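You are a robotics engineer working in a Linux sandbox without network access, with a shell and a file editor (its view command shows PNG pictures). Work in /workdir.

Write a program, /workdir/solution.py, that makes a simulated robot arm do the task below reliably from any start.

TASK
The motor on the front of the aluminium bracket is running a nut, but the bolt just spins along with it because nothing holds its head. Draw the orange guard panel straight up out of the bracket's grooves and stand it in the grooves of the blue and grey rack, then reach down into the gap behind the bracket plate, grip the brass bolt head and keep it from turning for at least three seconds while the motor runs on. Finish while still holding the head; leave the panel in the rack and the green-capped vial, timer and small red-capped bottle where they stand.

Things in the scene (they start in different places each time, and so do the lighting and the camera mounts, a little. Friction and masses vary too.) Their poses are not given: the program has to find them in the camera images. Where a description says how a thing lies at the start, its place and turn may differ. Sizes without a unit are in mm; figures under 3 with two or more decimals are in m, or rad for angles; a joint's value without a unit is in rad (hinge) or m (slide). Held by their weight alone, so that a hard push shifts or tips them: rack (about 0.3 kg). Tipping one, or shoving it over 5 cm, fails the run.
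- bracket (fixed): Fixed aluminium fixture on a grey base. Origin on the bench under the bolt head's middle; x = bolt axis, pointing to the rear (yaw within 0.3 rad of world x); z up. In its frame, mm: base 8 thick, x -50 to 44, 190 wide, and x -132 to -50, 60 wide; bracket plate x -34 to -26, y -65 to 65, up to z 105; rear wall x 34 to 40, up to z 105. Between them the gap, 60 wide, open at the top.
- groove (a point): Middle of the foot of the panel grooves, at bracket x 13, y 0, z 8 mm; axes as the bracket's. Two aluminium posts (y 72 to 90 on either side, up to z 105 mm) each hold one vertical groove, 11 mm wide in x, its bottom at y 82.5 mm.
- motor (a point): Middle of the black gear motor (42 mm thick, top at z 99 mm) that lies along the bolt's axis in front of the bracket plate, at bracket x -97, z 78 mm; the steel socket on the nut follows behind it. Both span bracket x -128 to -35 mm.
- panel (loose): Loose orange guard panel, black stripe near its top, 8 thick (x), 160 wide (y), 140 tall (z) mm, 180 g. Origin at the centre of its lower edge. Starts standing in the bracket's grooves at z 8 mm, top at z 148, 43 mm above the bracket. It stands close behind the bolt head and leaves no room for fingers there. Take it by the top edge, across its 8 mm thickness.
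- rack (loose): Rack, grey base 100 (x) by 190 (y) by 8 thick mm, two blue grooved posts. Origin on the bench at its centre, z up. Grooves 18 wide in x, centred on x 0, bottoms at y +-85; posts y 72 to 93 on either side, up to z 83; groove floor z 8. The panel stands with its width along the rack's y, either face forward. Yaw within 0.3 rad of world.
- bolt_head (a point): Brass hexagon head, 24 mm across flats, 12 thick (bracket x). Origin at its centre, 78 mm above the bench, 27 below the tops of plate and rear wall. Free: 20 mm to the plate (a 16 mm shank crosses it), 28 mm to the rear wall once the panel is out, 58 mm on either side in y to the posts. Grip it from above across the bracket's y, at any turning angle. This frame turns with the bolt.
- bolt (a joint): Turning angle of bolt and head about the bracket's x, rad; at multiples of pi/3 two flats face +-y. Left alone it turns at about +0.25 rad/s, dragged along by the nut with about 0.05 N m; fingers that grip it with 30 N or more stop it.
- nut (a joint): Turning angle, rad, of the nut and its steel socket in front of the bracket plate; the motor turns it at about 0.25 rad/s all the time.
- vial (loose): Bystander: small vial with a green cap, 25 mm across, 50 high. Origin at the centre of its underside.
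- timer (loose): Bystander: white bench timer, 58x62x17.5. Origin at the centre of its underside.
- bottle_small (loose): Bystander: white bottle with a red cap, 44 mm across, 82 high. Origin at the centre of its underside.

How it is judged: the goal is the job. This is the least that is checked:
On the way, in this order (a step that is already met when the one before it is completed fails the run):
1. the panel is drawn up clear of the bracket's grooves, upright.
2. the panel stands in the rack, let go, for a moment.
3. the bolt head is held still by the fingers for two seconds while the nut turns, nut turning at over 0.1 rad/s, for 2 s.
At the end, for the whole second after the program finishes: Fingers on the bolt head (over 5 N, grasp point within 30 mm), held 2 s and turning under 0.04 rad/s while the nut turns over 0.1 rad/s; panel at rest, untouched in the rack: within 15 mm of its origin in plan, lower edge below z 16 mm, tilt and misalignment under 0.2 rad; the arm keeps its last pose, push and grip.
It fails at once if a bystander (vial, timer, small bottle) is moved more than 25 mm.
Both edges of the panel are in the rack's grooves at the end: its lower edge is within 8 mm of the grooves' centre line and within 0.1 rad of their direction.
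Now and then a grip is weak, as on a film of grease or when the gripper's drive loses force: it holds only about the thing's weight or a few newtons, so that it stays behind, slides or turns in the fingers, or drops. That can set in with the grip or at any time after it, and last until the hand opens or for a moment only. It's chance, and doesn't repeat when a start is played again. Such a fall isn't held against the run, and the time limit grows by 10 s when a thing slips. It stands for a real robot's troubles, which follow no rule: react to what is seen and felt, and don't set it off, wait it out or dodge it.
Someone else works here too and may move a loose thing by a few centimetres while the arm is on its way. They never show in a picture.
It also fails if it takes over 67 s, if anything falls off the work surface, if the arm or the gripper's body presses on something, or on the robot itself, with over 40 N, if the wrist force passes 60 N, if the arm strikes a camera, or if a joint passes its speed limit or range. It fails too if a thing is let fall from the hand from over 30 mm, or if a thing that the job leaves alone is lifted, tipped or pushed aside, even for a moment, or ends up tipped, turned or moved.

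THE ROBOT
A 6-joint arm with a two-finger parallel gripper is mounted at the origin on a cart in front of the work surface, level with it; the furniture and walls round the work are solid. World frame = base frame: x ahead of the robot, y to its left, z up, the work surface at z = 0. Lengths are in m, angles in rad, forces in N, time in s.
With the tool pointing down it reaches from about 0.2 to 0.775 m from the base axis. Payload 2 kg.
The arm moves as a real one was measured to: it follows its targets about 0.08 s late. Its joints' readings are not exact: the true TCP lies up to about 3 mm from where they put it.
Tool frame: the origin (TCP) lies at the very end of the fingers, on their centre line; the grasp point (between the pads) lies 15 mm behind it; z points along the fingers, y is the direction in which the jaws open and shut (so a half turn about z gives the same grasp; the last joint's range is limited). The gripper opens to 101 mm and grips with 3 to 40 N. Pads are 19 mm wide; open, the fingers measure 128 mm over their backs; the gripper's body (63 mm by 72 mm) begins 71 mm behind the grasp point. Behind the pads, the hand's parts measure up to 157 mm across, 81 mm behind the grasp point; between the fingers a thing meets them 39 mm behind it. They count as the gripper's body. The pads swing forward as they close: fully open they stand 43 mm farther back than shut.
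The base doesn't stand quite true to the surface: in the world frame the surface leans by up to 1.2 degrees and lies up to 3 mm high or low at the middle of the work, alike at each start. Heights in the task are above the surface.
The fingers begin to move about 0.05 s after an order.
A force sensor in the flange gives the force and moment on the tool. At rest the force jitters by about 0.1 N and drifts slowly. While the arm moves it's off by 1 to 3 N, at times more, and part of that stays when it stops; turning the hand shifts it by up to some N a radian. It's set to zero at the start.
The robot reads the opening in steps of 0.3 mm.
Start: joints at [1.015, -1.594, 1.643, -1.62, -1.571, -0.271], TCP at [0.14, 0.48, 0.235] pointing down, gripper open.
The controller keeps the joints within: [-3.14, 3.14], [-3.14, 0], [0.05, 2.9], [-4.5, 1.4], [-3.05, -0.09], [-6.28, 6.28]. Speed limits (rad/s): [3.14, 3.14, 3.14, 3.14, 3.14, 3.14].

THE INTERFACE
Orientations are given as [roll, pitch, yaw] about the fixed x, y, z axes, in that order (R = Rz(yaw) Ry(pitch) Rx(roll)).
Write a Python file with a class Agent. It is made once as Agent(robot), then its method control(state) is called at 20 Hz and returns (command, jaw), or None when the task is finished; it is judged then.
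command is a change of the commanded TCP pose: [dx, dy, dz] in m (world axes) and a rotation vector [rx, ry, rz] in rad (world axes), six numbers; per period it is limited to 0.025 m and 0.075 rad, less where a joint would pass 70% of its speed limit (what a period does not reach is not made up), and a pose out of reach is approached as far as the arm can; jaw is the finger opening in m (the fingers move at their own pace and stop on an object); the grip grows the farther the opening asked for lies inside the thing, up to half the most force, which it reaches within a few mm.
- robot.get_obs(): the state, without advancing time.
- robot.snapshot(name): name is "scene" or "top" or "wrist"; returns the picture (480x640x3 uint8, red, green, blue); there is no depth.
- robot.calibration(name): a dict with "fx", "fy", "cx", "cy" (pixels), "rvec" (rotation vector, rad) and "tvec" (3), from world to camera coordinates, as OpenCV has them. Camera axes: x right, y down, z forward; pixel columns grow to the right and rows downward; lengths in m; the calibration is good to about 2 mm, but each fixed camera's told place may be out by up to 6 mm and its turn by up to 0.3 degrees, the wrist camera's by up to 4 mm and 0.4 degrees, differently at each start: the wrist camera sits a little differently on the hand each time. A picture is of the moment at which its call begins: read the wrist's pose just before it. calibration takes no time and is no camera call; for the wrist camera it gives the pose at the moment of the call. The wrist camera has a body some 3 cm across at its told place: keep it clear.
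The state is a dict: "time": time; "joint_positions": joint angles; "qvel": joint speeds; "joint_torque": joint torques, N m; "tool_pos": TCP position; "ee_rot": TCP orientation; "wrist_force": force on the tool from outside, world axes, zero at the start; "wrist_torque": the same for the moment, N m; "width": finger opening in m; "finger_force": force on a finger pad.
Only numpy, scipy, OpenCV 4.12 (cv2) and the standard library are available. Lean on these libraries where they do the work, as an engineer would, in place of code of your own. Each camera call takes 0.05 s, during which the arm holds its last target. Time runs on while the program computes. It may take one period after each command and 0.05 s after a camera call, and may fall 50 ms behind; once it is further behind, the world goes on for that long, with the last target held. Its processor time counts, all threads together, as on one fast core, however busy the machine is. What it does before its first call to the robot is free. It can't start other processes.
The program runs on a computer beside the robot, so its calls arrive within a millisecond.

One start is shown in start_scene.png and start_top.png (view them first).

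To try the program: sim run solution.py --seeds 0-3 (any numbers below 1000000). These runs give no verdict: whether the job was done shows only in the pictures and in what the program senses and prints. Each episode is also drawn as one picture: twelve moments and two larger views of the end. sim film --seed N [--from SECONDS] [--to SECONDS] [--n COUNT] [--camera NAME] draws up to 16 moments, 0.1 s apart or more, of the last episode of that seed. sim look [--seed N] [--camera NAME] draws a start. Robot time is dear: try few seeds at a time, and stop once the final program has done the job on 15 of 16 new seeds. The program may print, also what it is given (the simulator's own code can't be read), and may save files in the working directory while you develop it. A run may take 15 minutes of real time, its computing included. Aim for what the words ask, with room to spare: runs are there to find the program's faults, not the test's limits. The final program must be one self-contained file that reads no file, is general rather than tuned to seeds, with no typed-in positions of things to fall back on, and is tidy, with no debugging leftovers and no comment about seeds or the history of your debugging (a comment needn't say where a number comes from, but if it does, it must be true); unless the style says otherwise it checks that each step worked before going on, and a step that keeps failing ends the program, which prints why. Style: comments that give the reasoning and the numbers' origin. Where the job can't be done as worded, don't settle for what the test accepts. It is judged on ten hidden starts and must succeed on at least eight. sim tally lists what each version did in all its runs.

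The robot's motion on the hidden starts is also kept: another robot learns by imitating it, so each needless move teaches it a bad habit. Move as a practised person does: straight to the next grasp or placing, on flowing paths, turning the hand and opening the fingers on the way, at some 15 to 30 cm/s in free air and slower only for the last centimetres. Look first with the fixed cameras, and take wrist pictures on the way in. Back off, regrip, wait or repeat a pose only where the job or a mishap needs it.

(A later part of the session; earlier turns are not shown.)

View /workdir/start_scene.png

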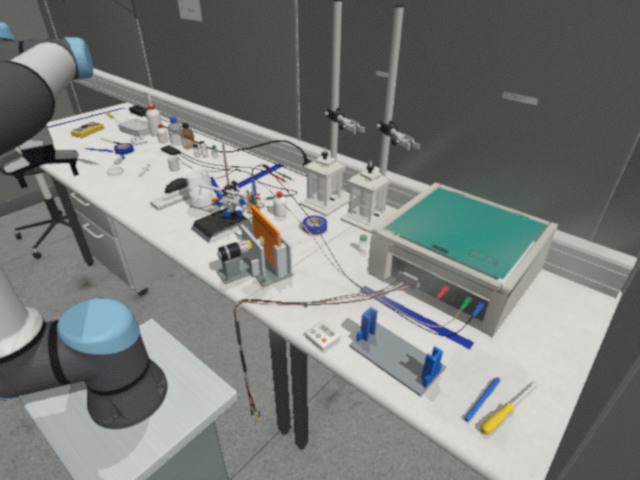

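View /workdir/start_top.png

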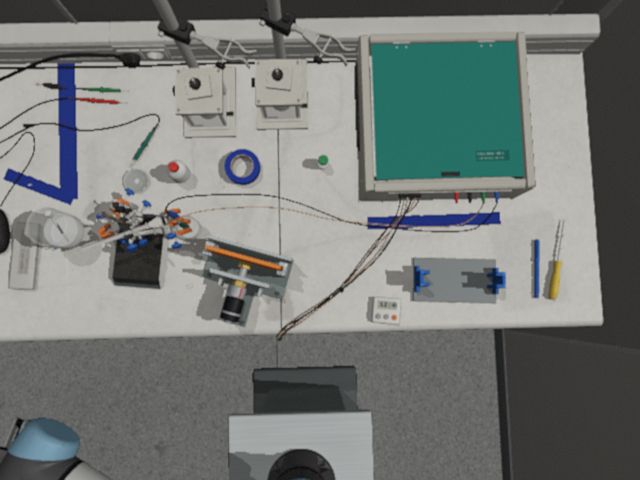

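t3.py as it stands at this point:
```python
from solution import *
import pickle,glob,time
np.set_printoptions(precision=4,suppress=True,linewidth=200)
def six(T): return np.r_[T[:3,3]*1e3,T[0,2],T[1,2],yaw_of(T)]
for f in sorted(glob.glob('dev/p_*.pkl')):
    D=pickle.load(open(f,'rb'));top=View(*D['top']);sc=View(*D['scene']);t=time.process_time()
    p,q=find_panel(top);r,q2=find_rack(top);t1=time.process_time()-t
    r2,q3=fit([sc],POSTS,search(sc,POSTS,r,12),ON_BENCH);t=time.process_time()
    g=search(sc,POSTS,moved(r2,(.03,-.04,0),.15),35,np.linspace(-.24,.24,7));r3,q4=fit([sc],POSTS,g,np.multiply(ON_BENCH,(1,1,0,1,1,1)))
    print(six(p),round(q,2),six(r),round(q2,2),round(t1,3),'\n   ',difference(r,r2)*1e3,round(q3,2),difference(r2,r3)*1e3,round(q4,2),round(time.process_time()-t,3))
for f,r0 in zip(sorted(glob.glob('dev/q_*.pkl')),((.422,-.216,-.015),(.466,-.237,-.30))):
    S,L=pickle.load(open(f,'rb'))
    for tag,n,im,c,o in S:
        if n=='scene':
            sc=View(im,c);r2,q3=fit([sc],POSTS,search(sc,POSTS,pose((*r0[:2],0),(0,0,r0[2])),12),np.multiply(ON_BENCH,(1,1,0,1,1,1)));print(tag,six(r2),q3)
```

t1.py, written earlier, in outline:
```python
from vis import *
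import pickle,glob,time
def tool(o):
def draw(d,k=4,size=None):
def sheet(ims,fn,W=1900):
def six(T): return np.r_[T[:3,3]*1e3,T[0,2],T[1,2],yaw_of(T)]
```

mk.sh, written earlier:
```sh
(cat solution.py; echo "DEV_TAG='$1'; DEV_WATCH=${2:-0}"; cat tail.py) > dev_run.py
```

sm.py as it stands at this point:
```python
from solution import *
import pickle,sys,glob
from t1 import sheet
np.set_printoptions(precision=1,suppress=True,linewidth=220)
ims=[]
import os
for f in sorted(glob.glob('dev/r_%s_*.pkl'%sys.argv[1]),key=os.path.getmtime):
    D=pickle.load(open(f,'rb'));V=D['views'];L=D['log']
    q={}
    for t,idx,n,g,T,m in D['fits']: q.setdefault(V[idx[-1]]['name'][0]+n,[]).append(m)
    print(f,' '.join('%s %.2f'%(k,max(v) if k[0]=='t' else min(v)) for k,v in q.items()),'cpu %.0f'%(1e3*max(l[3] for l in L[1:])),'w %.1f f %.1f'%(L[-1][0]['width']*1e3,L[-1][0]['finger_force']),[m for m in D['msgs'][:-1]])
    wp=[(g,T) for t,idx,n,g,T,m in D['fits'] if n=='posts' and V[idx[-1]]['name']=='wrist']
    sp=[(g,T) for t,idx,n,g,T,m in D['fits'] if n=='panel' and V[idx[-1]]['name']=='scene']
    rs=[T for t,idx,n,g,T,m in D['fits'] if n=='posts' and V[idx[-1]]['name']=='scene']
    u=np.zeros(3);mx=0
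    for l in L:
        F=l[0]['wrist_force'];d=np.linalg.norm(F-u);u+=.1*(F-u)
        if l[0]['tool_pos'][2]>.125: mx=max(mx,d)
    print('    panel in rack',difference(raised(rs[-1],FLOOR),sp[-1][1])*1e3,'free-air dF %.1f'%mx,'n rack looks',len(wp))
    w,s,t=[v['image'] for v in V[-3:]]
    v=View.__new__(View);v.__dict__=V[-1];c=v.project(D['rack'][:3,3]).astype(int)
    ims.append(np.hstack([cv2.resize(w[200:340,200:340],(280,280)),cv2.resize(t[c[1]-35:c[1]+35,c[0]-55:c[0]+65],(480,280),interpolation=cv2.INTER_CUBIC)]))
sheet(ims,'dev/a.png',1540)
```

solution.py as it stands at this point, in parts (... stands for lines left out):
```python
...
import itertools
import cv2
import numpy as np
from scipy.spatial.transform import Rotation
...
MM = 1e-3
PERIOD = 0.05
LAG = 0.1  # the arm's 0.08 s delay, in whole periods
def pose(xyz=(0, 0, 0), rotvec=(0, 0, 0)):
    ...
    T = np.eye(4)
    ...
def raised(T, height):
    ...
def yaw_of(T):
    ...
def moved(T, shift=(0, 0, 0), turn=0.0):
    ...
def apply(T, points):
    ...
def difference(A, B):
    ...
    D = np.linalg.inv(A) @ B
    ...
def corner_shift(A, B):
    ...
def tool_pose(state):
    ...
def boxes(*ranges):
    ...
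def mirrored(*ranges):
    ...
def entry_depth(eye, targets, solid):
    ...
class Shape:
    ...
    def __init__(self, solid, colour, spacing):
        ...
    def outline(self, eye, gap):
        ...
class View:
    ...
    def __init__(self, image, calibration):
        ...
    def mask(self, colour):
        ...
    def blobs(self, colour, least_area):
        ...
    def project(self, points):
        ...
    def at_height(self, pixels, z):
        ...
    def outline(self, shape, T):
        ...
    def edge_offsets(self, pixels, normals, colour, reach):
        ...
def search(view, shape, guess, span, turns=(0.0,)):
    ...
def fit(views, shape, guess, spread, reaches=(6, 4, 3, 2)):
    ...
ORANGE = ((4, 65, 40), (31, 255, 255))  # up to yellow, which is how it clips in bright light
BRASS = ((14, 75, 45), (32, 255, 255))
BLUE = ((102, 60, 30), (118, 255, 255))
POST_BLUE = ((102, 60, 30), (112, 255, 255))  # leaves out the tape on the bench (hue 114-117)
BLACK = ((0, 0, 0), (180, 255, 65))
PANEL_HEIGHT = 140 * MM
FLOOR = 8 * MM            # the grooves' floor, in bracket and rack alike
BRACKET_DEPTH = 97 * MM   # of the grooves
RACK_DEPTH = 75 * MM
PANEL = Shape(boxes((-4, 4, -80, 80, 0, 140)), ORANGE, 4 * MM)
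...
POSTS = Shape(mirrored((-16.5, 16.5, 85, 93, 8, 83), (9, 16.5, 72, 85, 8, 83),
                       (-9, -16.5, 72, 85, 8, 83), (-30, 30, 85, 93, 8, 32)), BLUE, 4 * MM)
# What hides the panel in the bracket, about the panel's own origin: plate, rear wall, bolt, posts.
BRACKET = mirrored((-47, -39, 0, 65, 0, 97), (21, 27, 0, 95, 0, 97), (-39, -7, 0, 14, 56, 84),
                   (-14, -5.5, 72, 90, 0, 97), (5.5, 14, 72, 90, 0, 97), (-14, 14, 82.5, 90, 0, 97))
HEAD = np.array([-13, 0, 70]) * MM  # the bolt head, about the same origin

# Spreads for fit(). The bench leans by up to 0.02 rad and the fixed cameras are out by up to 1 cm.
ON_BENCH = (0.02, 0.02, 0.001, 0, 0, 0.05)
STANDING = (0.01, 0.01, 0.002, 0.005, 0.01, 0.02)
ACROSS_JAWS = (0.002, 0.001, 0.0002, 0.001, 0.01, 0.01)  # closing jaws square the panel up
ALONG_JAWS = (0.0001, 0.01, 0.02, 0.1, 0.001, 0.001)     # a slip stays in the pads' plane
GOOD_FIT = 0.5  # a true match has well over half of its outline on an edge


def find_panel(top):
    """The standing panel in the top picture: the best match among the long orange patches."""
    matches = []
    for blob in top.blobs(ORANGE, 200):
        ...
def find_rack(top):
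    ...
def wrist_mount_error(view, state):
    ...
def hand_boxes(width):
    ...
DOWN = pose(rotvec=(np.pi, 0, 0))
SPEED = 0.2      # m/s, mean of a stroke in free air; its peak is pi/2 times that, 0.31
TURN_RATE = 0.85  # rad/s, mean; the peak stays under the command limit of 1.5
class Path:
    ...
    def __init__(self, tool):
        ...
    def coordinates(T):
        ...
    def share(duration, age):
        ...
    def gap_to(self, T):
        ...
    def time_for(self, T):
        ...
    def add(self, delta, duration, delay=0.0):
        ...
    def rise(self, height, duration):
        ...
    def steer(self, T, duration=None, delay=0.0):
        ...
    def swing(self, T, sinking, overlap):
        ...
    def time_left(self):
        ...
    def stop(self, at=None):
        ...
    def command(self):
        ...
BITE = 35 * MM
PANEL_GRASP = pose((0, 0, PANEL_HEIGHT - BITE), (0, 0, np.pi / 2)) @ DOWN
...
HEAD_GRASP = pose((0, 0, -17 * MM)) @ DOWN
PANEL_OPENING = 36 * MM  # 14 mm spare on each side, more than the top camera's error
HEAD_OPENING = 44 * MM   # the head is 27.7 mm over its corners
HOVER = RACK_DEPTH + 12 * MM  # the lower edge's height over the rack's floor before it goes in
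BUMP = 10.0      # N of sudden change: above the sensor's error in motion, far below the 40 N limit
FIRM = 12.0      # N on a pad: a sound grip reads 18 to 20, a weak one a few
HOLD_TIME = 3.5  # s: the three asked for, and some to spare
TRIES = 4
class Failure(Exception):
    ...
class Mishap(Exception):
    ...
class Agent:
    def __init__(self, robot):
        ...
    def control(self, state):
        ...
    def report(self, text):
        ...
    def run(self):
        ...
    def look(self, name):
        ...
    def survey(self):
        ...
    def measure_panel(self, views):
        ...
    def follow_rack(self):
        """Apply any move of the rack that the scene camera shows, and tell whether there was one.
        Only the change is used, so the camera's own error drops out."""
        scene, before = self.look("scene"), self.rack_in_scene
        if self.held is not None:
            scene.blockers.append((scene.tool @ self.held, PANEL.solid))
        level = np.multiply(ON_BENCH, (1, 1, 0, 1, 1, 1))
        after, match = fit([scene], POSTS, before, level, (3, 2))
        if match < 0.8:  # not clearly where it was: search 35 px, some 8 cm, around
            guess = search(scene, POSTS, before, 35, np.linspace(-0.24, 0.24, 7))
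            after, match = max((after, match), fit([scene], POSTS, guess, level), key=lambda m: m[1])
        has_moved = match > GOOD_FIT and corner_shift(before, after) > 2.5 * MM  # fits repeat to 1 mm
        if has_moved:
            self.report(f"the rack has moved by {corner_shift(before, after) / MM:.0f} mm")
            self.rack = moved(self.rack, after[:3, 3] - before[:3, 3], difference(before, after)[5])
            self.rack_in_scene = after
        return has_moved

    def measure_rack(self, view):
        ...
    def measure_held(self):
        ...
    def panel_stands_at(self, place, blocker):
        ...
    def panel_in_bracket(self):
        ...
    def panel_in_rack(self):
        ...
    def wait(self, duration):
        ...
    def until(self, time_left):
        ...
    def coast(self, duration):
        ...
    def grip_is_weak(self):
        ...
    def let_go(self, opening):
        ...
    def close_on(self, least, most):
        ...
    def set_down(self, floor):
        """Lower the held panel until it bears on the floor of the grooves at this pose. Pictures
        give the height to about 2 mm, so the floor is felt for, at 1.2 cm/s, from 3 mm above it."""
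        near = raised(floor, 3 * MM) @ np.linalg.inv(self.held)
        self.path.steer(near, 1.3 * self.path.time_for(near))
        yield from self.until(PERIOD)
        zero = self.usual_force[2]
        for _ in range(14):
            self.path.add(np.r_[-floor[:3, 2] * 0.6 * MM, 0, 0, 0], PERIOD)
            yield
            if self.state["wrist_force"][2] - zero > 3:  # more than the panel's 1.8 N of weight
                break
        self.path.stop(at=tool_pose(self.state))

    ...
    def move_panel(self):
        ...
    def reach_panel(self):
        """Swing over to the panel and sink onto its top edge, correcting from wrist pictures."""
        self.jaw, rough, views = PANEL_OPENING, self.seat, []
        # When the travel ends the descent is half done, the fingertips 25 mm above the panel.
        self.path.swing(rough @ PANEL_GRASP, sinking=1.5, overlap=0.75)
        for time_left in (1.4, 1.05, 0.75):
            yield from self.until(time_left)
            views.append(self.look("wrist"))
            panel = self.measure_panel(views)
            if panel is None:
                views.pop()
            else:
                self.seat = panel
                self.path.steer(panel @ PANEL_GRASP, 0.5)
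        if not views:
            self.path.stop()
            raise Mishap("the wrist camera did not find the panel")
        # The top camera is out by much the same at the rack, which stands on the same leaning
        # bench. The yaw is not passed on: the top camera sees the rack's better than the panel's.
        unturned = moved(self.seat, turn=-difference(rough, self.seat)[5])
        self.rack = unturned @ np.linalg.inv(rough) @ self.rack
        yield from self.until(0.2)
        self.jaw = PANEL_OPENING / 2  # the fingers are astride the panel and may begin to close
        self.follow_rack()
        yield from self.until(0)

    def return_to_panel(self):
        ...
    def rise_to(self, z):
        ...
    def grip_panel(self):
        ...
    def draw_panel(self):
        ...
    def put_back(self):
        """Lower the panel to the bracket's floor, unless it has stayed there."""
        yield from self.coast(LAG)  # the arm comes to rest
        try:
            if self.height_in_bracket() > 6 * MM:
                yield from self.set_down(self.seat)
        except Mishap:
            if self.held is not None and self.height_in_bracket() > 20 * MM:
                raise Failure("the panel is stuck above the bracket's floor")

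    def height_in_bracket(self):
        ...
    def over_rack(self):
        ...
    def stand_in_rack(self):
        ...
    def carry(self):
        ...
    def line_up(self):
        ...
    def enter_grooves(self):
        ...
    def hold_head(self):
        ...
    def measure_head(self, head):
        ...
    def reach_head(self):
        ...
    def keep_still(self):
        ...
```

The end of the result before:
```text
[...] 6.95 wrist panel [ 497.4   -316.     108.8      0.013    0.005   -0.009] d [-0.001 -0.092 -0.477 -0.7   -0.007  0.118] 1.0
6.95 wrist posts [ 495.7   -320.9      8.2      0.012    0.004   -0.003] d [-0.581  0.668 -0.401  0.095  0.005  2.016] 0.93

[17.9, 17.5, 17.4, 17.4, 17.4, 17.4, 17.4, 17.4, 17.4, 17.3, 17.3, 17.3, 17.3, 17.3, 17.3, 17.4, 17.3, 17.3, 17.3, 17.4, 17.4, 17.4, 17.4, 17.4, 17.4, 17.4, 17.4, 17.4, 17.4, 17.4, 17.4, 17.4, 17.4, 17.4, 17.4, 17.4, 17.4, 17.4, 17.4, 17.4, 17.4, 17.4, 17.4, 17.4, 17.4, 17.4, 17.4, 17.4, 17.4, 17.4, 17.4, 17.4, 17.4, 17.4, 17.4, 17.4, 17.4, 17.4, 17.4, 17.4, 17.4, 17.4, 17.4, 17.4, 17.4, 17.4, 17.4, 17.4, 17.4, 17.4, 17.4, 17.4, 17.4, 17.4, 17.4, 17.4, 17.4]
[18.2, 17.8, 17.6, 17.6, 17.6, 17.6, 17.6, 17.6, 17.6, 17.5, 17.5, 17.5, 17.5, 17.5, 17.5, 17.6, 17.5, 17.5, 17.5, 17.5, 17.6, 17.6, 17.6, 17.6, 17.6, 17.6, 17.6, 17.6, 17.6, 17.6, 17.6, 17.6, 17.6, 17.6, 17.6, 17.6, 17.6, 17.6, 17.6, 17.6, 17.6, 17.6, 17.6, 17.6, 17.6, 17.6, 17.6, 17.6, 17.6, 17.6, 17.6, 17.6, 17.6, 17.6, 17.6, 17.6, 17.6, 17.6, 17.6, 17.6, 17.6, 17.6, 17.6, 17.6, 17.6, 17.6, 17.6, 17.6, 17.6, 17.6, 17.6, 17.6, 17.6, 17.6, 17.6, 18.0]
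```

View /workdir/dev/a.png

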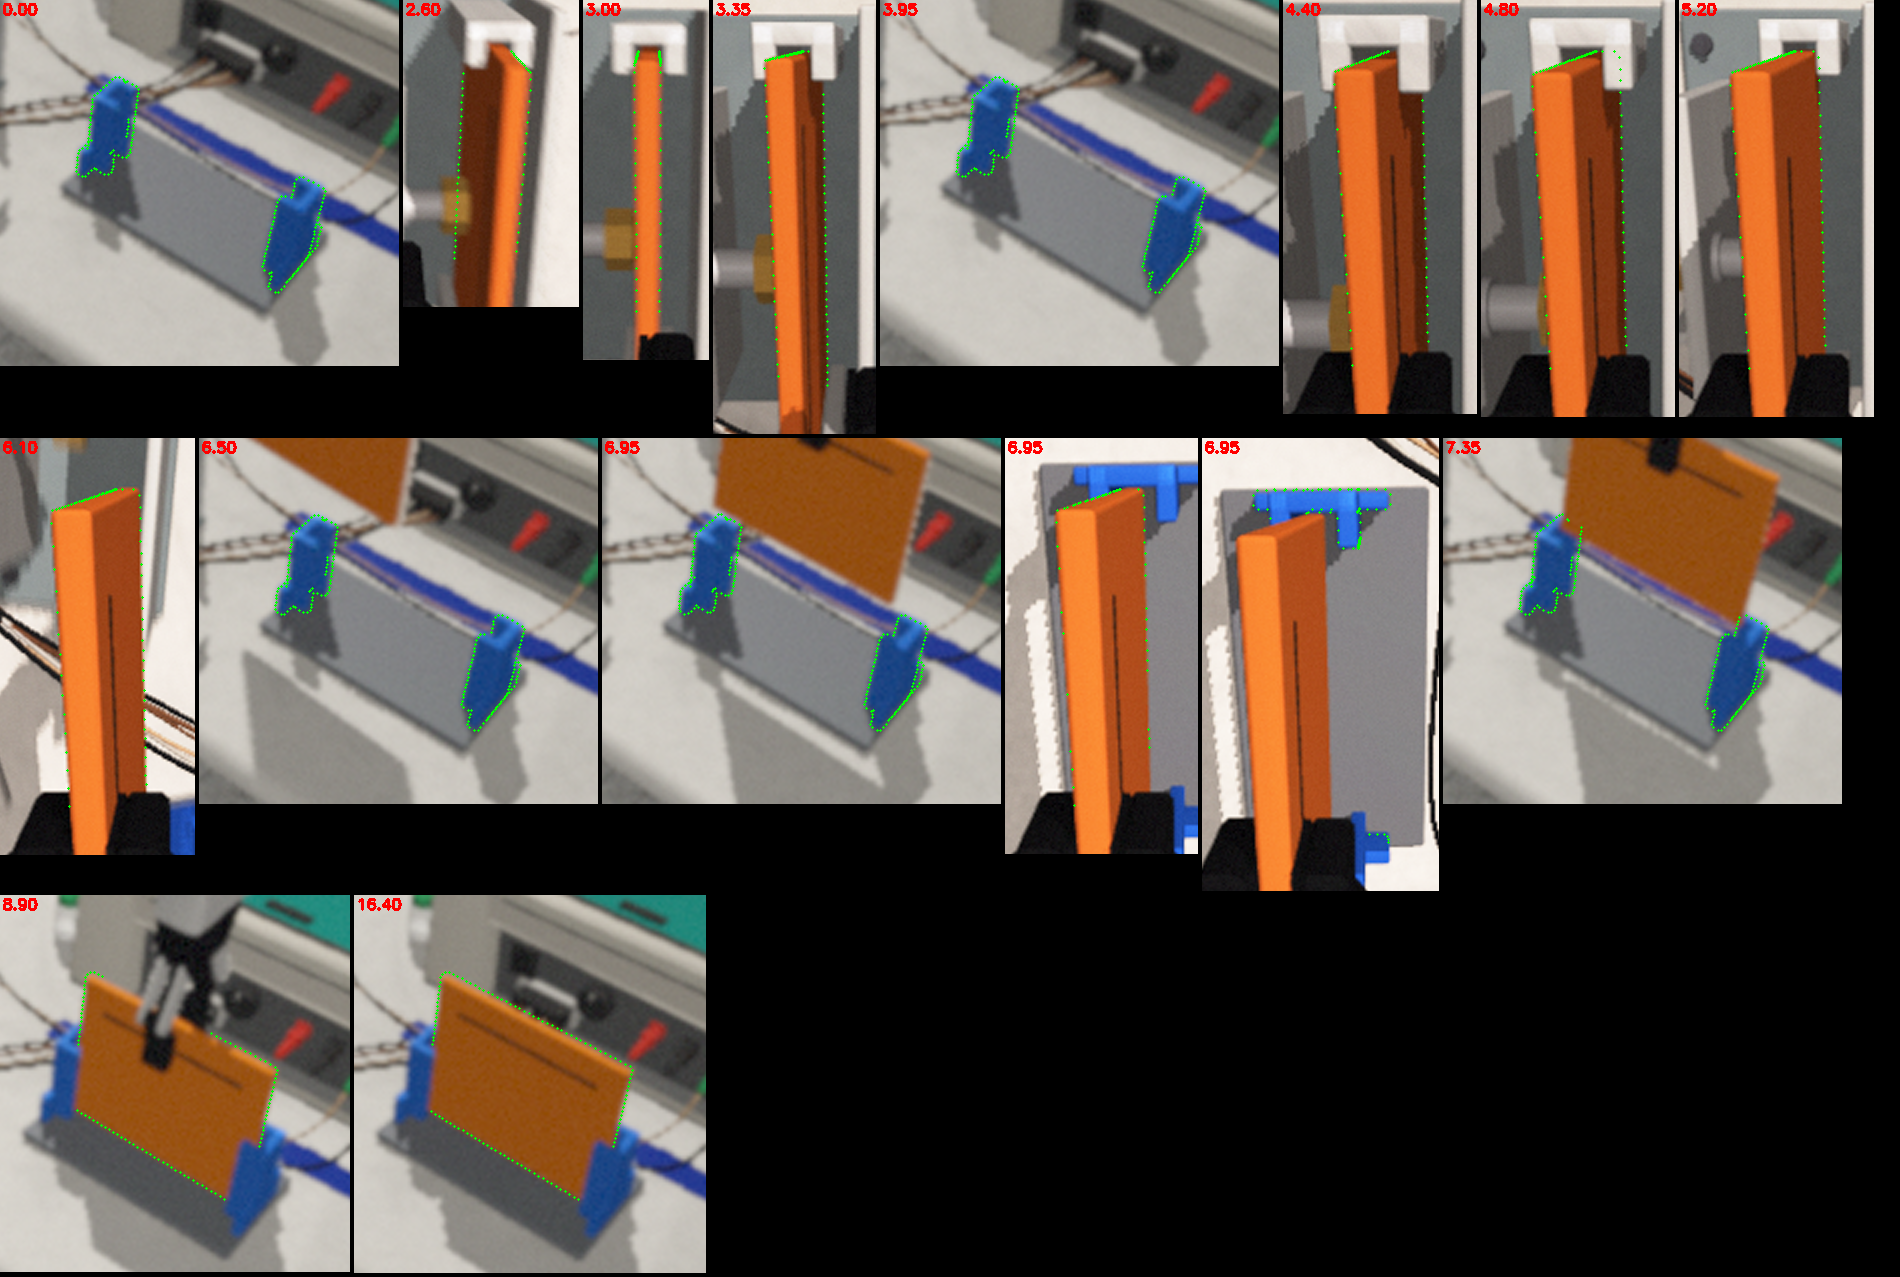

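```bash
cd /workdir; cat > t6.py <<'E'
from solution import *
import pickle,glob
np.set_printoptions(precision=1,suppress=True,linewidth=220)
rows=[]
for f in sorted(glob.glob('dev/r_[abcd]_*.pkl')):
    E=pickle.load(open(f,'rb'));V=[]
    for d in E['views']: v=View.__new__(View);v.__dict__=d;V.append(v)
    F=[x for x in E['fits'] if x[2]=='panel']
    rough=[x for x in F if V[x[1][-1]].name=='top'][-1][4]
    W=[x for x in F if V[x[1][-1]].name=='wrist'][:4]
    vs=[V[x[1][-1]] for x in W];seat=W[2][4]
    g=seat.copy();g[2,3]=.008
    out=[seat[2,3]*1e3]
    for vv in([vs[0]],[vs[1]],[vs[2]],vs[1:3],[vs[3]],vs[2:4]):
        T,q=fit(vv,PANEL,search(vv[-1],PANEL,g,25),(.01,.01,.01,.002,.02,.02),(6,4,3,2,2));out.append(T[2,3]*1e3)
    ly=[seat[1,2]*1e3,seat[0,2]*1e3]
    for k in (3,):
        T,q=fit([vs[k]],PANEL,W[k][4],(.01,.01,.001,.02,.02,.02));ly+=[T[1,2]*1e3,T[0,2]*1e3]
    L=E['log'];k=[i for i in range(1,len(L)) if L[i][2]==.044 and L[i-1][2]==0][0]
    dz=(L[k][0]['tool_pos']-vs[3].tool[:3,3])*1e3
    rows.append(out+ly+list(dz));print(f,np.array(rows[-1]))
R=np.array(rows);print(R.mean(0),'\n',R.std(0))
c=np.linalg.lstsq(np.c_[R[:,-3:-1],np.ones(len(R))],R[:,-1],rcond=None)[0];print(c*1e3,np.std(R[:,-1]-np.c_[R[:,-3:-1],np.ones(len(R))]@c))
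E
python3 t6.py
```

```text
dev/r_a_6343.pkl [   6.1    6.9    7.9    7.8    6.6    2.7    5.9    4.3   12.8    8.7   12.1  -79.3 -413.9    3.6]
dev/r_a_6620.pkl [   5.     9.3    5.2    9.7    4.2   -1.2    7.4   -0.8   12.5    2.4   16.3  -55.5 -290.9    2.6]
dev/r_b_1063.pkl [   5.3    7.5    3.2    5.4    4.6    1.2    6.8    4.5   12.2   11.7   12.7  -67.1 -331.4    3. ]
dev/r_b_2962.pkl [   8.7    9.     6.6    8.6    7.2    5.1    1.9    2.8    9.     4.4   11.3  -50.9 -501.7   -3.3]
dev/r_b_3272.pkl [   5.5   10.2    3.1    6.9    3.9    5.6    5.9    6.2   11.1    8.4   12.7  -73.9 -281.2    2.3]
dev/r_b_7624.pkl [   6.5    8.3    1.8    7.     6.4    3.2    5.7    4.3    7.5   12.2    8.7  -33.1 -333.     2.5]
dev/r_b_8150.pkl [   5.     6.     5.7    8.8    5.5    3.     7.9    4.4   13.     9.4   12.7  -90.  -376.2    3.7]
dev/r_b_8493.pkl [   6.2    7.5    6.7    7.3    6.     3.2    5.9    5.1   11.5    7.5   13.7 -114.7 -254.2    2.5]
dev/r_c_2962.pkl [   8.7    9.     6.6    8.6    7.2    5.1    1.9    2.8    9.     4.4   11.3  -51.7 -501.1    4.7]
dev/r_c_8150.pkl [   5.     6.     5.7    8.8    5.5    3.     7.9    4.4   13.     9.4   12.7  -90.2 -376.3    3.7]
dev/r_d_0238.pkl [   5.4    8.1    5.8    6.2    5.8   -0.7    4.8    0.8   11.6   10.6   13.1  -78.3 -377.7    3.8]
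dev/r_d_0275.pkl [   4.8    8.7    6.7    9.6    2.2   -0.7    5.6   -4.9   16.8    4.7   15.9  -94.4 -460.8    4. ]
dev/r_d_2047.pkl [  11.2    9.5    8.    10.7    9.6   -0.7   -4.    -3.1   14.8   10.    17.   -64.1 -329.7    3.1]
dev/r_d_2676.pkl [   3.6    7.     5.9    7.2    3.5    2.3    7.3    2.5   14.4    5.1   13.9  -93.8 -356.7    3.4]
dev/r_d_3848.pkl [  14.8    7.9   10.2    7.2   16.     4.7   -9.1    4.6   12.1    7.3   21.3  -19.  -305.4    2.6]
dev/r_d_5928.pkl [   5.3    6.6    5.     5.     4.9   -0.7    6.3    0.1   11.3    6.5   13.5  -73.8 -394.6    3.7]
dev/r_d_6790.pkl [   6.3    6.7    8.     8.7    6.5    0.1    4.1   -3.3    8.     2.5    7.2  -72.3 -418.4    3.5]
dev/r_d_7897.pkl [   4.9    9.6    5.3    6.4    4.8    3.5    5.4    4.4   14.6    7.5   18.1  -50.6 -325.6    2.7]
[   6.6    8.     6.     7.8    6.1    2.2    4.3    2.2   12.     7.4   13.6  -69.6 -368.3    2.9] 
 [ 2.7  1.2  1.9  1.5  2.9  2.2  4.3  3.2  2.4  2.9  3.2 22.9 69.2  1.6]
[ -20.2    2.8 2528. ] 1.5502961965955566
```

```bash
cd /workdir; cat > ed.py <<'E'
s=open('solution.py').read()
def rep(a,b):
    global s
    assert s.count(a)==1,a
    s=s.replace(a,b)
i=s.index('# Spreads for fit()');j=s.index('GOOD_FIT =')
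s=s[:i]+'''# Spreads for fit(): x, y, z (m) and turns about them (rad). The fixed cameras are out by up to 1 cm.
ON_BENCH = (0.02, 0.02, 0, 0, 0, 0.05)
# Seen edge-on, the panel tells its height worse than the bench's 3 mm do, but its lean well.
STANDING = (0.01, 0.01, 0, 0, 0.01, 0.02)
ACROSS_JAWS = (0.002, 0.001, 0, 0.005, 0.01, 0.01)    # closing jaws square the panel up
ALONG_JAWS = (0.0001, 0.01, 0.02, 0.1, 0.001, 0.001)  # a slip stays in the pads' plane
'''+s[j:]
rep('''        level = np.multiply(ON_BENCH, (1, 1, 0, 1, 1, 1))
''','')
rep("before, level, (3, 2))","before, ON_BENCH, (3, 2))")
rep('''            after, match = max((after, match), fit([scene], POSTS, guess, level), key=lambda m: m[1])
''','''            after, match = max((after, match), fit([scene], POSTS, guess, ON_BENCH), key=lambda m: m[1])
''')
rep("panel = self.measure_panel(views)","panel = self.measure_panel(views[-2:])  # the first, taken at speed, is blurred")
rep('''to about 2 mm, so the floor is felt for, at 1.2 cm/s, from 3 mm above it."""
        near = raised(floor, 3 * MM)''','''to some 4 mm, so the floor is felt for, at 1.6 cm/s, from 6 mm above it."""
        near = raised(floor, 6 * MM)''')
rep("for _ in range(14):","for _ in range(16):")
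rep("* 0.6 * MM, 0, 0, 0]","* 0.8 * MM, 0, 0, 0]")
rep("if self.height_in_bracket() > 6 * MM:","if self.height_in_bracket() > 8 * MM:")
rep('''        """Lower the panel to the bracket's floor, unless it has stayed there."""''','''        """Lower the panel to the bracket's floor, unless it has more or less stayed there."""''')
open('solution.py','w').write(s)
E
python3 ed.py; python3 t3.py | head -14; sh mk.sh e 1; sim run dev_run.py --seeds 200-207 | grep -v drawn; python3 sm.py e
cat > mv.py <<'E'
import pickle,glob,sys,numpy as np,cv2
from t1 import sheet
ims=[]
for f in sorted(glob.glob('dev/r_%s_*.pkl'%sys.argv[1])):
    D=pickle.load(open(f,'rb'));L=D['log'];T=L[-1][0]['time']
    W=[v for v in D['views'] if v['name']=='wrist' and v['t']>T-3.45]
    k=[i for i in range(1,len(L)) if L[i][2]==.044 and L[i-1][2]==0 and L[i-1][4] is not None][0]
    print(f,'floor err %.1f'%(L[k][0]['tool_pos'][2]*1e3-(D['rack'][2,3]+.008+L[k-1][4][2,3])*1e3),W[0]['t'],W[-1]['t'])
    a,b=[v['image'][235:335,225:325] for v in(W[0],W[-1])]
    ims.append(cv2.resize(np.hstack([a,b,np.clip(cv2.absdiff(a,b).astype(int)*4,0,255).astype('uint8')]),None,fx=2,fy=2))
sheet(ims,'dev/b.png')
E
python3 mv.py e
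```

View /workdir/dev/a.png

View /workdir/dev/b.png

```text
[522.4297  16.8722   8.       0.      -0.       0.0587] 0.97 [ 443.5353 -382.4419    0.        0.        0.        0.0134] 0.93 0.077 
    [ 0.8284  7.1808 -0.      0.     -0.      8.9944] 0.98 [ 0.0076 -0.002  -0.      0.     -0.     -0.0498] 0.98 0.031
[511.4993 116.8575   8.       0.       0.       0.2651] 0.97 [ 431.9796 -296.661     0.        0.        0.        0.0223] 0.94 0.024 
    [ 6.7896 -8.154  -0.      0.      0.      1.9023] 0.97 [-0.0448 -0.0191 -0.      0.      0.     -0.1549] 0.97 0.029
[529.4675  56.877    8.       0.       0.      -0.2877] 1.0 [ 470.9426 -235.8919    0.        0.        0.       -0.3023] 0.95 0.017 
    [-0.9817 -0.9295  0.      0.      0.      7.1997] 0.86 [-0.0195 -0.0292  0.      0.      0.     -0.1384] 0.86 0.027
[498.9827 105.0632   8.       0.      -0.      -0.2344] 1.0 [ 431.8903 -389.5989    0.        0.        0.       -0.2162] 0.87 0.017 
    [-6.9934  3.2319 -0.     -0.     -0.     11.6173] 0.95 [ 0.0357  0.048  -0.     -0.     -0.      0.4458] 0.95 0.029
[539.9722  96.4185   8.       0.       0.      -0.1296] 0.98 [ 464.4107 -184.2922    0.        0.        0.       -0.1633] 0.91 0.016 
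    [ 2.2199  0.3331 -0.      0.     -0.     14.5034] 0.97 [-0.016  -0.0889 -0.      0.     -0.      0.0608] 0.97 0.028
[534.36    40.5616   8.       0.      -0.      -0.2497] 0.96 [ 418.5929 -212.331     0.        0.        0.       -0.023 ] 0.83 0.018 
    [ 2.1463 -1.6906  0.      0.      0.     21.7225] 0.92 [-0.0431 -0.0543  0.      0.      0.     -0.1979] 0.92 0.031
start [ 420.789  -214.0523    0.        0.       -0.       -0.0013] 0.9337016574585635
p22 [ 421.0051 -213.8955    0.        0.       -0.       -0.0016] 0.9502762430939227
seed 200: ran (18.3 s)
  peaks (forces smoothed over 0.04 s; joint_speed as a share of its limit): {'wrist_N': 9.62, 'joint_speed': 0.56}
  printed:
    16.80 s  done: the panel stands in the rack and the bolt head is held
    dev/r_e_1771.pkl
seed 201: ran (17.55 s)
  peaks (forces smoothed over 0.04 s; joint_speed as a share of its limit): {'wrist_N': 11.46, 'joint_speed': 0.6}
  printed:
    16.05 s  done: the panel stands in the rack and the bolt head is held
    dev/r_e_4401.pkl
seed 202: ran (17.9 s)
  peaks (forces smoothed over 0.04 s; joint_speed as a share of its limit): {'wrist_N': 8.79, 'joint_speed': 0.54}
  printed:
    16.40 s  done: the panel stands in the rack and the bolt head is held
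    dev/r_e_8372.pkl
seed 203: ran (18.05 s)
  peaks (forces smoothed over 0.04 s; joint_speed as a share of its limit): {'wrist_N': 14.54, 'joint_speed': 0.53}; upsets: ['rack was moved 23 mm at 7.7 s']
  printed:
    16.55 s  done: the panel stands in the rack and the bolt head is held
    dev/r_e_7670.pkl
seed 204: ran (17.9 s)
  peaks (forces smoothed over 0.04 s; joint_speed as a share of its limit): {'wrist_N': 6.01, 'joint_speed': 0.56}
  printed:
    16.40 s  done: the panel stands in the rack and the bolt head is held
    dev/r_e_8778.pkl
seed 205: ran (18.95 s)
  peaks (forces smoothed over 0.04 s; joint_speed as a share of its limit): {'wrist_N': 5.38, 'joint_speed': 0.55}; upsets: ['rack was moved 21 mm at 7.2 s']
  printed:
     7.40 s  the rack has moved by 22 mm
    17.45 s  done: the panel stands in the rack and the bolt head is held
    dev/r_e_3817.pkl
seed 206: ran (18.05 s)
  peaks (forces smoothed over 0.04 s; joint_speed as a share of its limit): {'wrist_N': 5.96, 'joint_speed': 0.59}; upsets: ['rack was moved 22 mm at 7.5 s']
  printed:
    16.55 s  done: the panel stands in the rack and the bolt head is held
    dev/r_e_4063.pkl
seed 207: ran (18.25 s)
  peaks (forces smoothed over 0.04 s; joint_speed as a share of its limit): {'wrist_N': 7.57, 'joint_speed': 0.56}; upsets: ['rack was moved 16 mm at 6.5 s']
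  printed:
     6.90 s  the rack has moved by 16 mm
    16.75 s  done: the panel stands in the rack and the bolt head is held
    dev/r_e_3591.pkl
8 run
dev/r_e_8372.pkl tpanel 0.94 tposts 0.92 sposts 0.93 wpads 0.49 wpanel 0.20 wposts 0.86 spanel 0.96 cpu 33 w 26.4 f 17.2 []
    panel in rack [  0.6  -0.2  -0.6 -16.5   8.6 -13.3] free-air dF 2.8 n rack looks 1
dev/r_e_4401.pkl tpanel 0.95 tposts 0.87 sposts 0.90 wpads 0.49 wpanel 0.86 wposts 0.81 spanel 0.94 cpu 31 w 26.7 f 17.4 []
    panel in rack [  2.9   1.3  -0.5 -11.7  13.  -10. ] free-air dF 3.1 n rack looks 1
dev/r_e_1771.pkl tpanel 1.00 tposts 0.90 sposts 0.96 wpads 0.50 wpanel 0.87 wposts 0.87 spanel 0.97 cpu 29 w 24.7 f 17.1 []
    panel in rack [  2.2   0.7  -0.2  -3.3  -5.4 -17.6] free-air dF 2.9 n rack looks 1
dev/r_e_7670.pkl tpanel 0.99 tposts 0.90 sposts 0.95 wpads 0.49 wpanel 0.89 wposts 0.80 spanel 0.90 cpu 30 w 26.7 f 17.7 []
    panel in rack [  2.    1.8  -0.2  -6.6  -7.1 -14.9] free-air dF 3.0 n rack looks 1
dev/r_e_8778.pkl tpanel 0.95 tposts 0.90 sposts 0.94 wpads 0.50 wpanel 0.94 wposts 0.91 spanel 0.94 cpu 32 w 23.9 f 17.5 []
    panel in rack [  2.2   0.4  -0.5  -0.5  -7.4 -10.8] free-air dF 2.7 n rack looks 1
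dev/r_e_3817.pkl tpanel 1.00 tposts 0.94 sposts 0.06 wpads 0.49 wpanel 0.86 wposts 0.75 spanel 0.99 cpu 63 w 25.3 f 17.8 [(7.4, 'the rack has moved by 22 mm')]
    panel in rack [ 1.9  0.6 -0.1 -3.5 13.3 -4.2] free-air dF 3.9 n rack looks 2
dev/r_e_3591.pkl tpanel 0.92 tposts 0.93 sposts 0.84 wpads 0.49 wpanel 0.86 wposts 0.86 spanel 0.98 cpu 33 w 25.0 f 18.2 [(6.9, 'the rack has moved by 16 mm')]
    panel in rack [ 2.   1.5  0.  -3.2 22.4 -7.5] free-air dF 3.5 n rack looks 1
dev/r_e_4063.pkl tpanel 0.99 tposts 0.90 sposts 0.93 wpads 0.49 wpanel 0.92 wposts 0.91 spanel 0.91 cpu 30 w 26.1 f 18.7 []
    panel in rack [ 2.  -0.1 -0.5 -1.8  7.6  3.9] free-air dF 3.3 n rack looks 1
dev/r_e_1771.pkl floor err 4.8 13.45 16.8
dev/r_e_3591.pkl floor err 2.3 13.45 16.75
dev/r_e_3817.pkl floor err 4.7 14.25 17.45
dev/r_e_4063.pkl floor err 3.8 13.45 16.55
dev/r_e_4401.pkl floor err 2.4 12.75 16.05
dev/r_e_7670.pkl floor err 4.3 13.45 16.55
dev/r_e_8372.pkl floor err 0.7 13.45 16.4
dev/r_e_8778.pkl floor err 4.7 13.5 16.4
```

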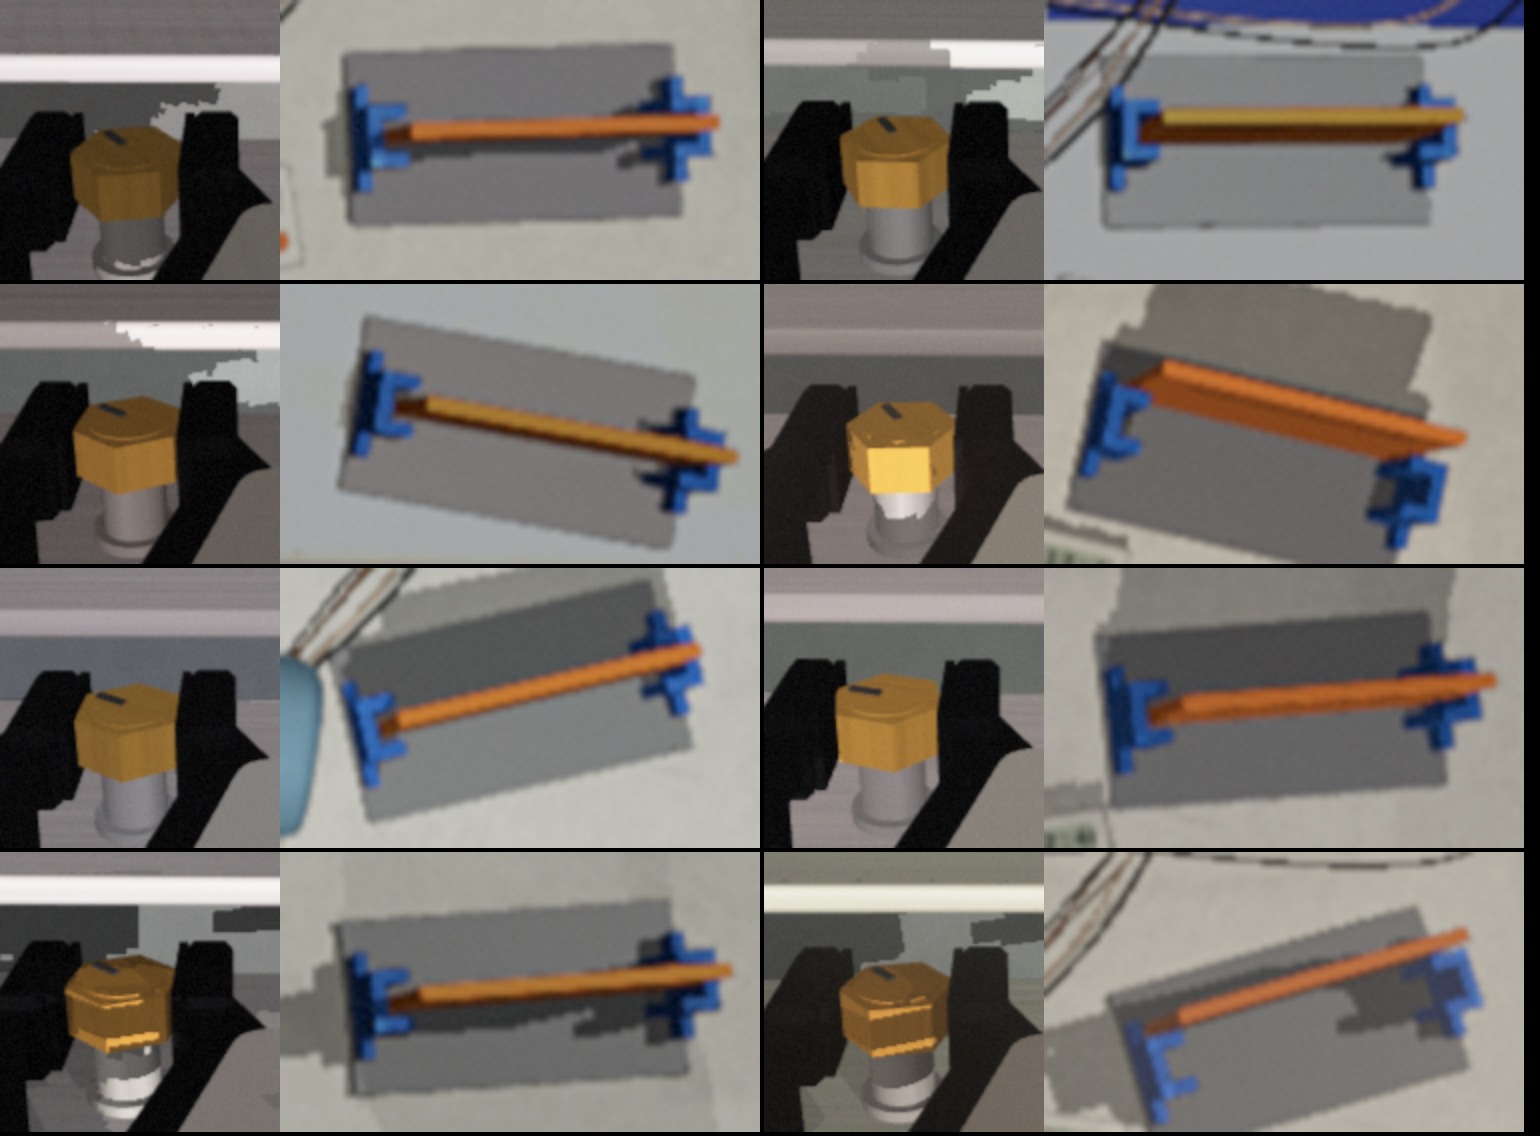

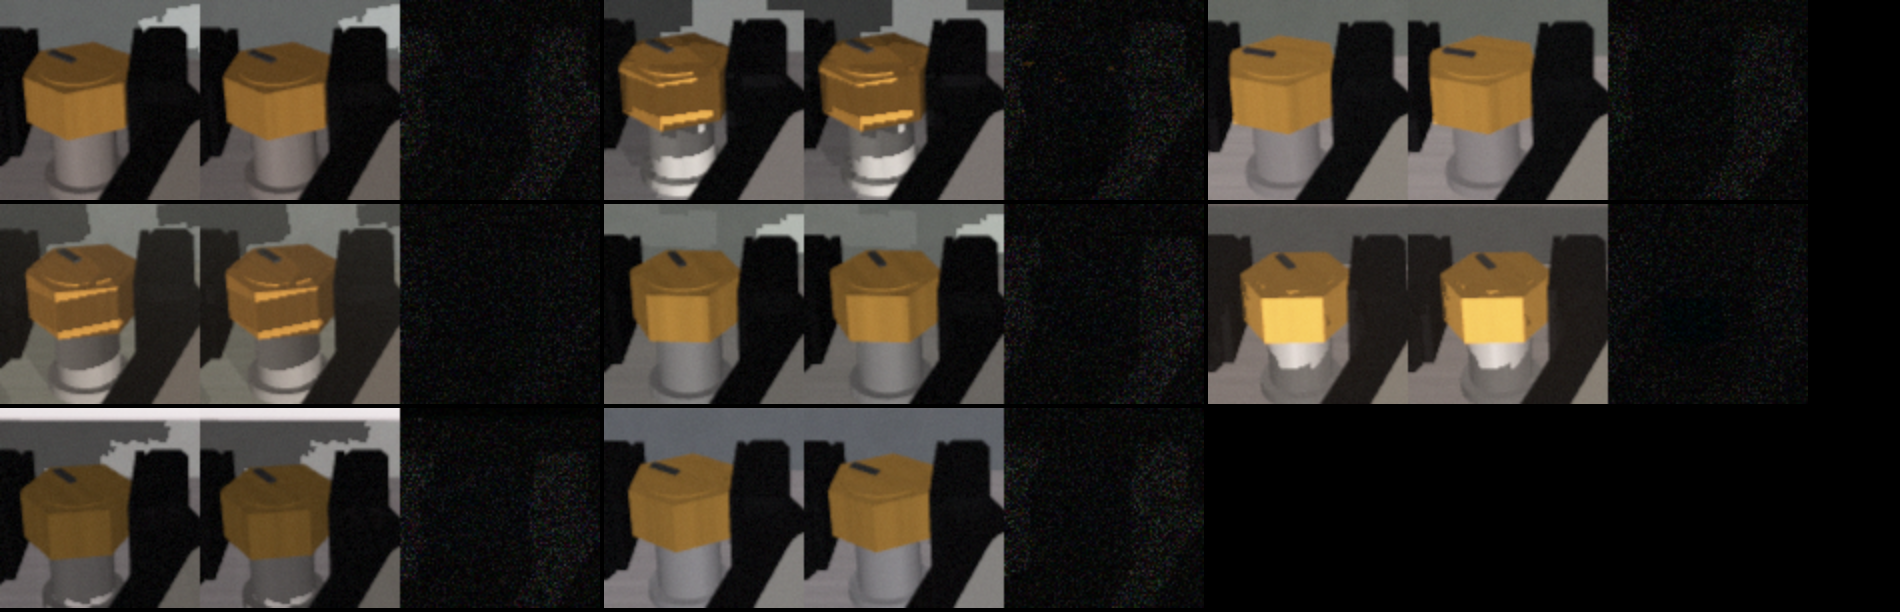

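```bash
cd /workdir; python3 - <<'E'
import pickle,numpy as np
np.set_printoptions(precision=1,suppress=True)
for f,t in(('e_7670',7.7),('e_4063',7.5),('e_3817',7.2),('e_3591',6.5),('d_0238',6.9),('d_6790',6.3),('c_2962',7.7),('b_2962',9.2),('c_8150',6.4),('i_0841',10.9)):
    D=pickle.load(open('dev/r_%s.pkl'%f,'rb'));L=D['log'];l=min(L,key=lambda l:abs(l[0]['time']-t));p=l[0]['tool_pos']
    r=[x[4] for x in D['fits'] if x[2]=='posts'];r=max([x for x in D['fits'] if x[2]=='posts' and x[0]==0 and D['views'][x[1][0]]['name']=='top'],key=lambda x:x[5])[4]
    print(f,p*1e3,'dist %.0f'%(1e3*np.linalg.norm(p-r[:3,3])),'lower edge %.0f'%(1e3*(p[2]-l[4][2,3])),[round(v['t'],2) for v in D['views'] if v['name']=='scene' and abs(v['t']-t)<1])
E
python3 an.py dev/r_e_8372.pkl | cut -c1-140 | grep 'wrist panel'
```

View /workdir/dev/a.png

```text
e_7670 [ 464.5 -344.5  190.5] dist 191 lower edge 86 [6.75, 7.2, 7.6]
e_4063 [ 474.4 -301.5  193. ] dist 193 lower edge 88 [6.6, 7.05, 7.45]
e_3817 [ 467.3 -349.4  225.5] dist 227 lower edge 120 [6.95, 7.4, 7.85]
e_3591 [ 450.  -221.3  237.8] dist 296 lower edge 133 [6.9, 7.35]
d_0238 [ 445.9 -297.2  234.3] dist 251 lower edge 130 [6.95, 7.4, 7.8]
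d_6790 [ 476.5 -169.   236.1] dist 272 lower edge 132 [6.55, 7.0]
c_2962 [ 427.2 -390.4  199.2] dist 199 lower edge 96 [6.95, 7.4, 7.8, 8.5]
b_2962 [ 427.1 -389.2  202.6] dist 202 lower edge 99 [8.6, 8.9, 10.0]
c_8150 [ 482.8 -178.8  234.8] dist 313 lower edge 130 [6.9, 7.35]
i_0841 [ 452.7 -319.7  198.6] dist 199 lower edge 60 [10.2, 11.85]
2.25 wrist panel [505.8    69.3     8.      0.      0.      0.287] d [ 0.98  -0.006 -0.001 -0.005  0.075  7.162] 0.2
2.65 wrist panel [502.8    70.3     8.      0.012   0.003   0.265] d [ -1.073   1.007  -0.     -0.002  12.097 -15.287] 0.91
3.00 wrist panel [502.7    70.5     8.      0.012   0.003   0.264] d [-0.09  -0.643 -0.    -0.     0.394 -1.198] 0.93
4.05 wrist panel [503.     70.5     8.      0.012   0.006   0.264] d [ 0.153 -0.059  0.    -2.577  0.913  0.486] 0.94
4.45 wrist panel [502.7    70.5    26.      0.013   0.006   0.264] d [ 0.012 -0.011 -0.267  0.153 -0.107  0.202] 0.95
4.85 wrist panel [503.8    70.4    83.4     0.012   0.009   0.264] d [-0.008 -0.327  0.224 -2.953  0.048  0.129] 1.0
6.20 wrist panel [ 461.8   -149.2    132.6      0.012    0.006    0.132] d [-0.002 -0.05  -0.134 -0.802  0.006  0.003] 0.93
7.05 wrist panel [ 429.3   -315.2    102.8      0.012    0.002    0.032] d [ 0.022  0.036 -0.217  0.879 -0.186  0.235] 1.0
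```

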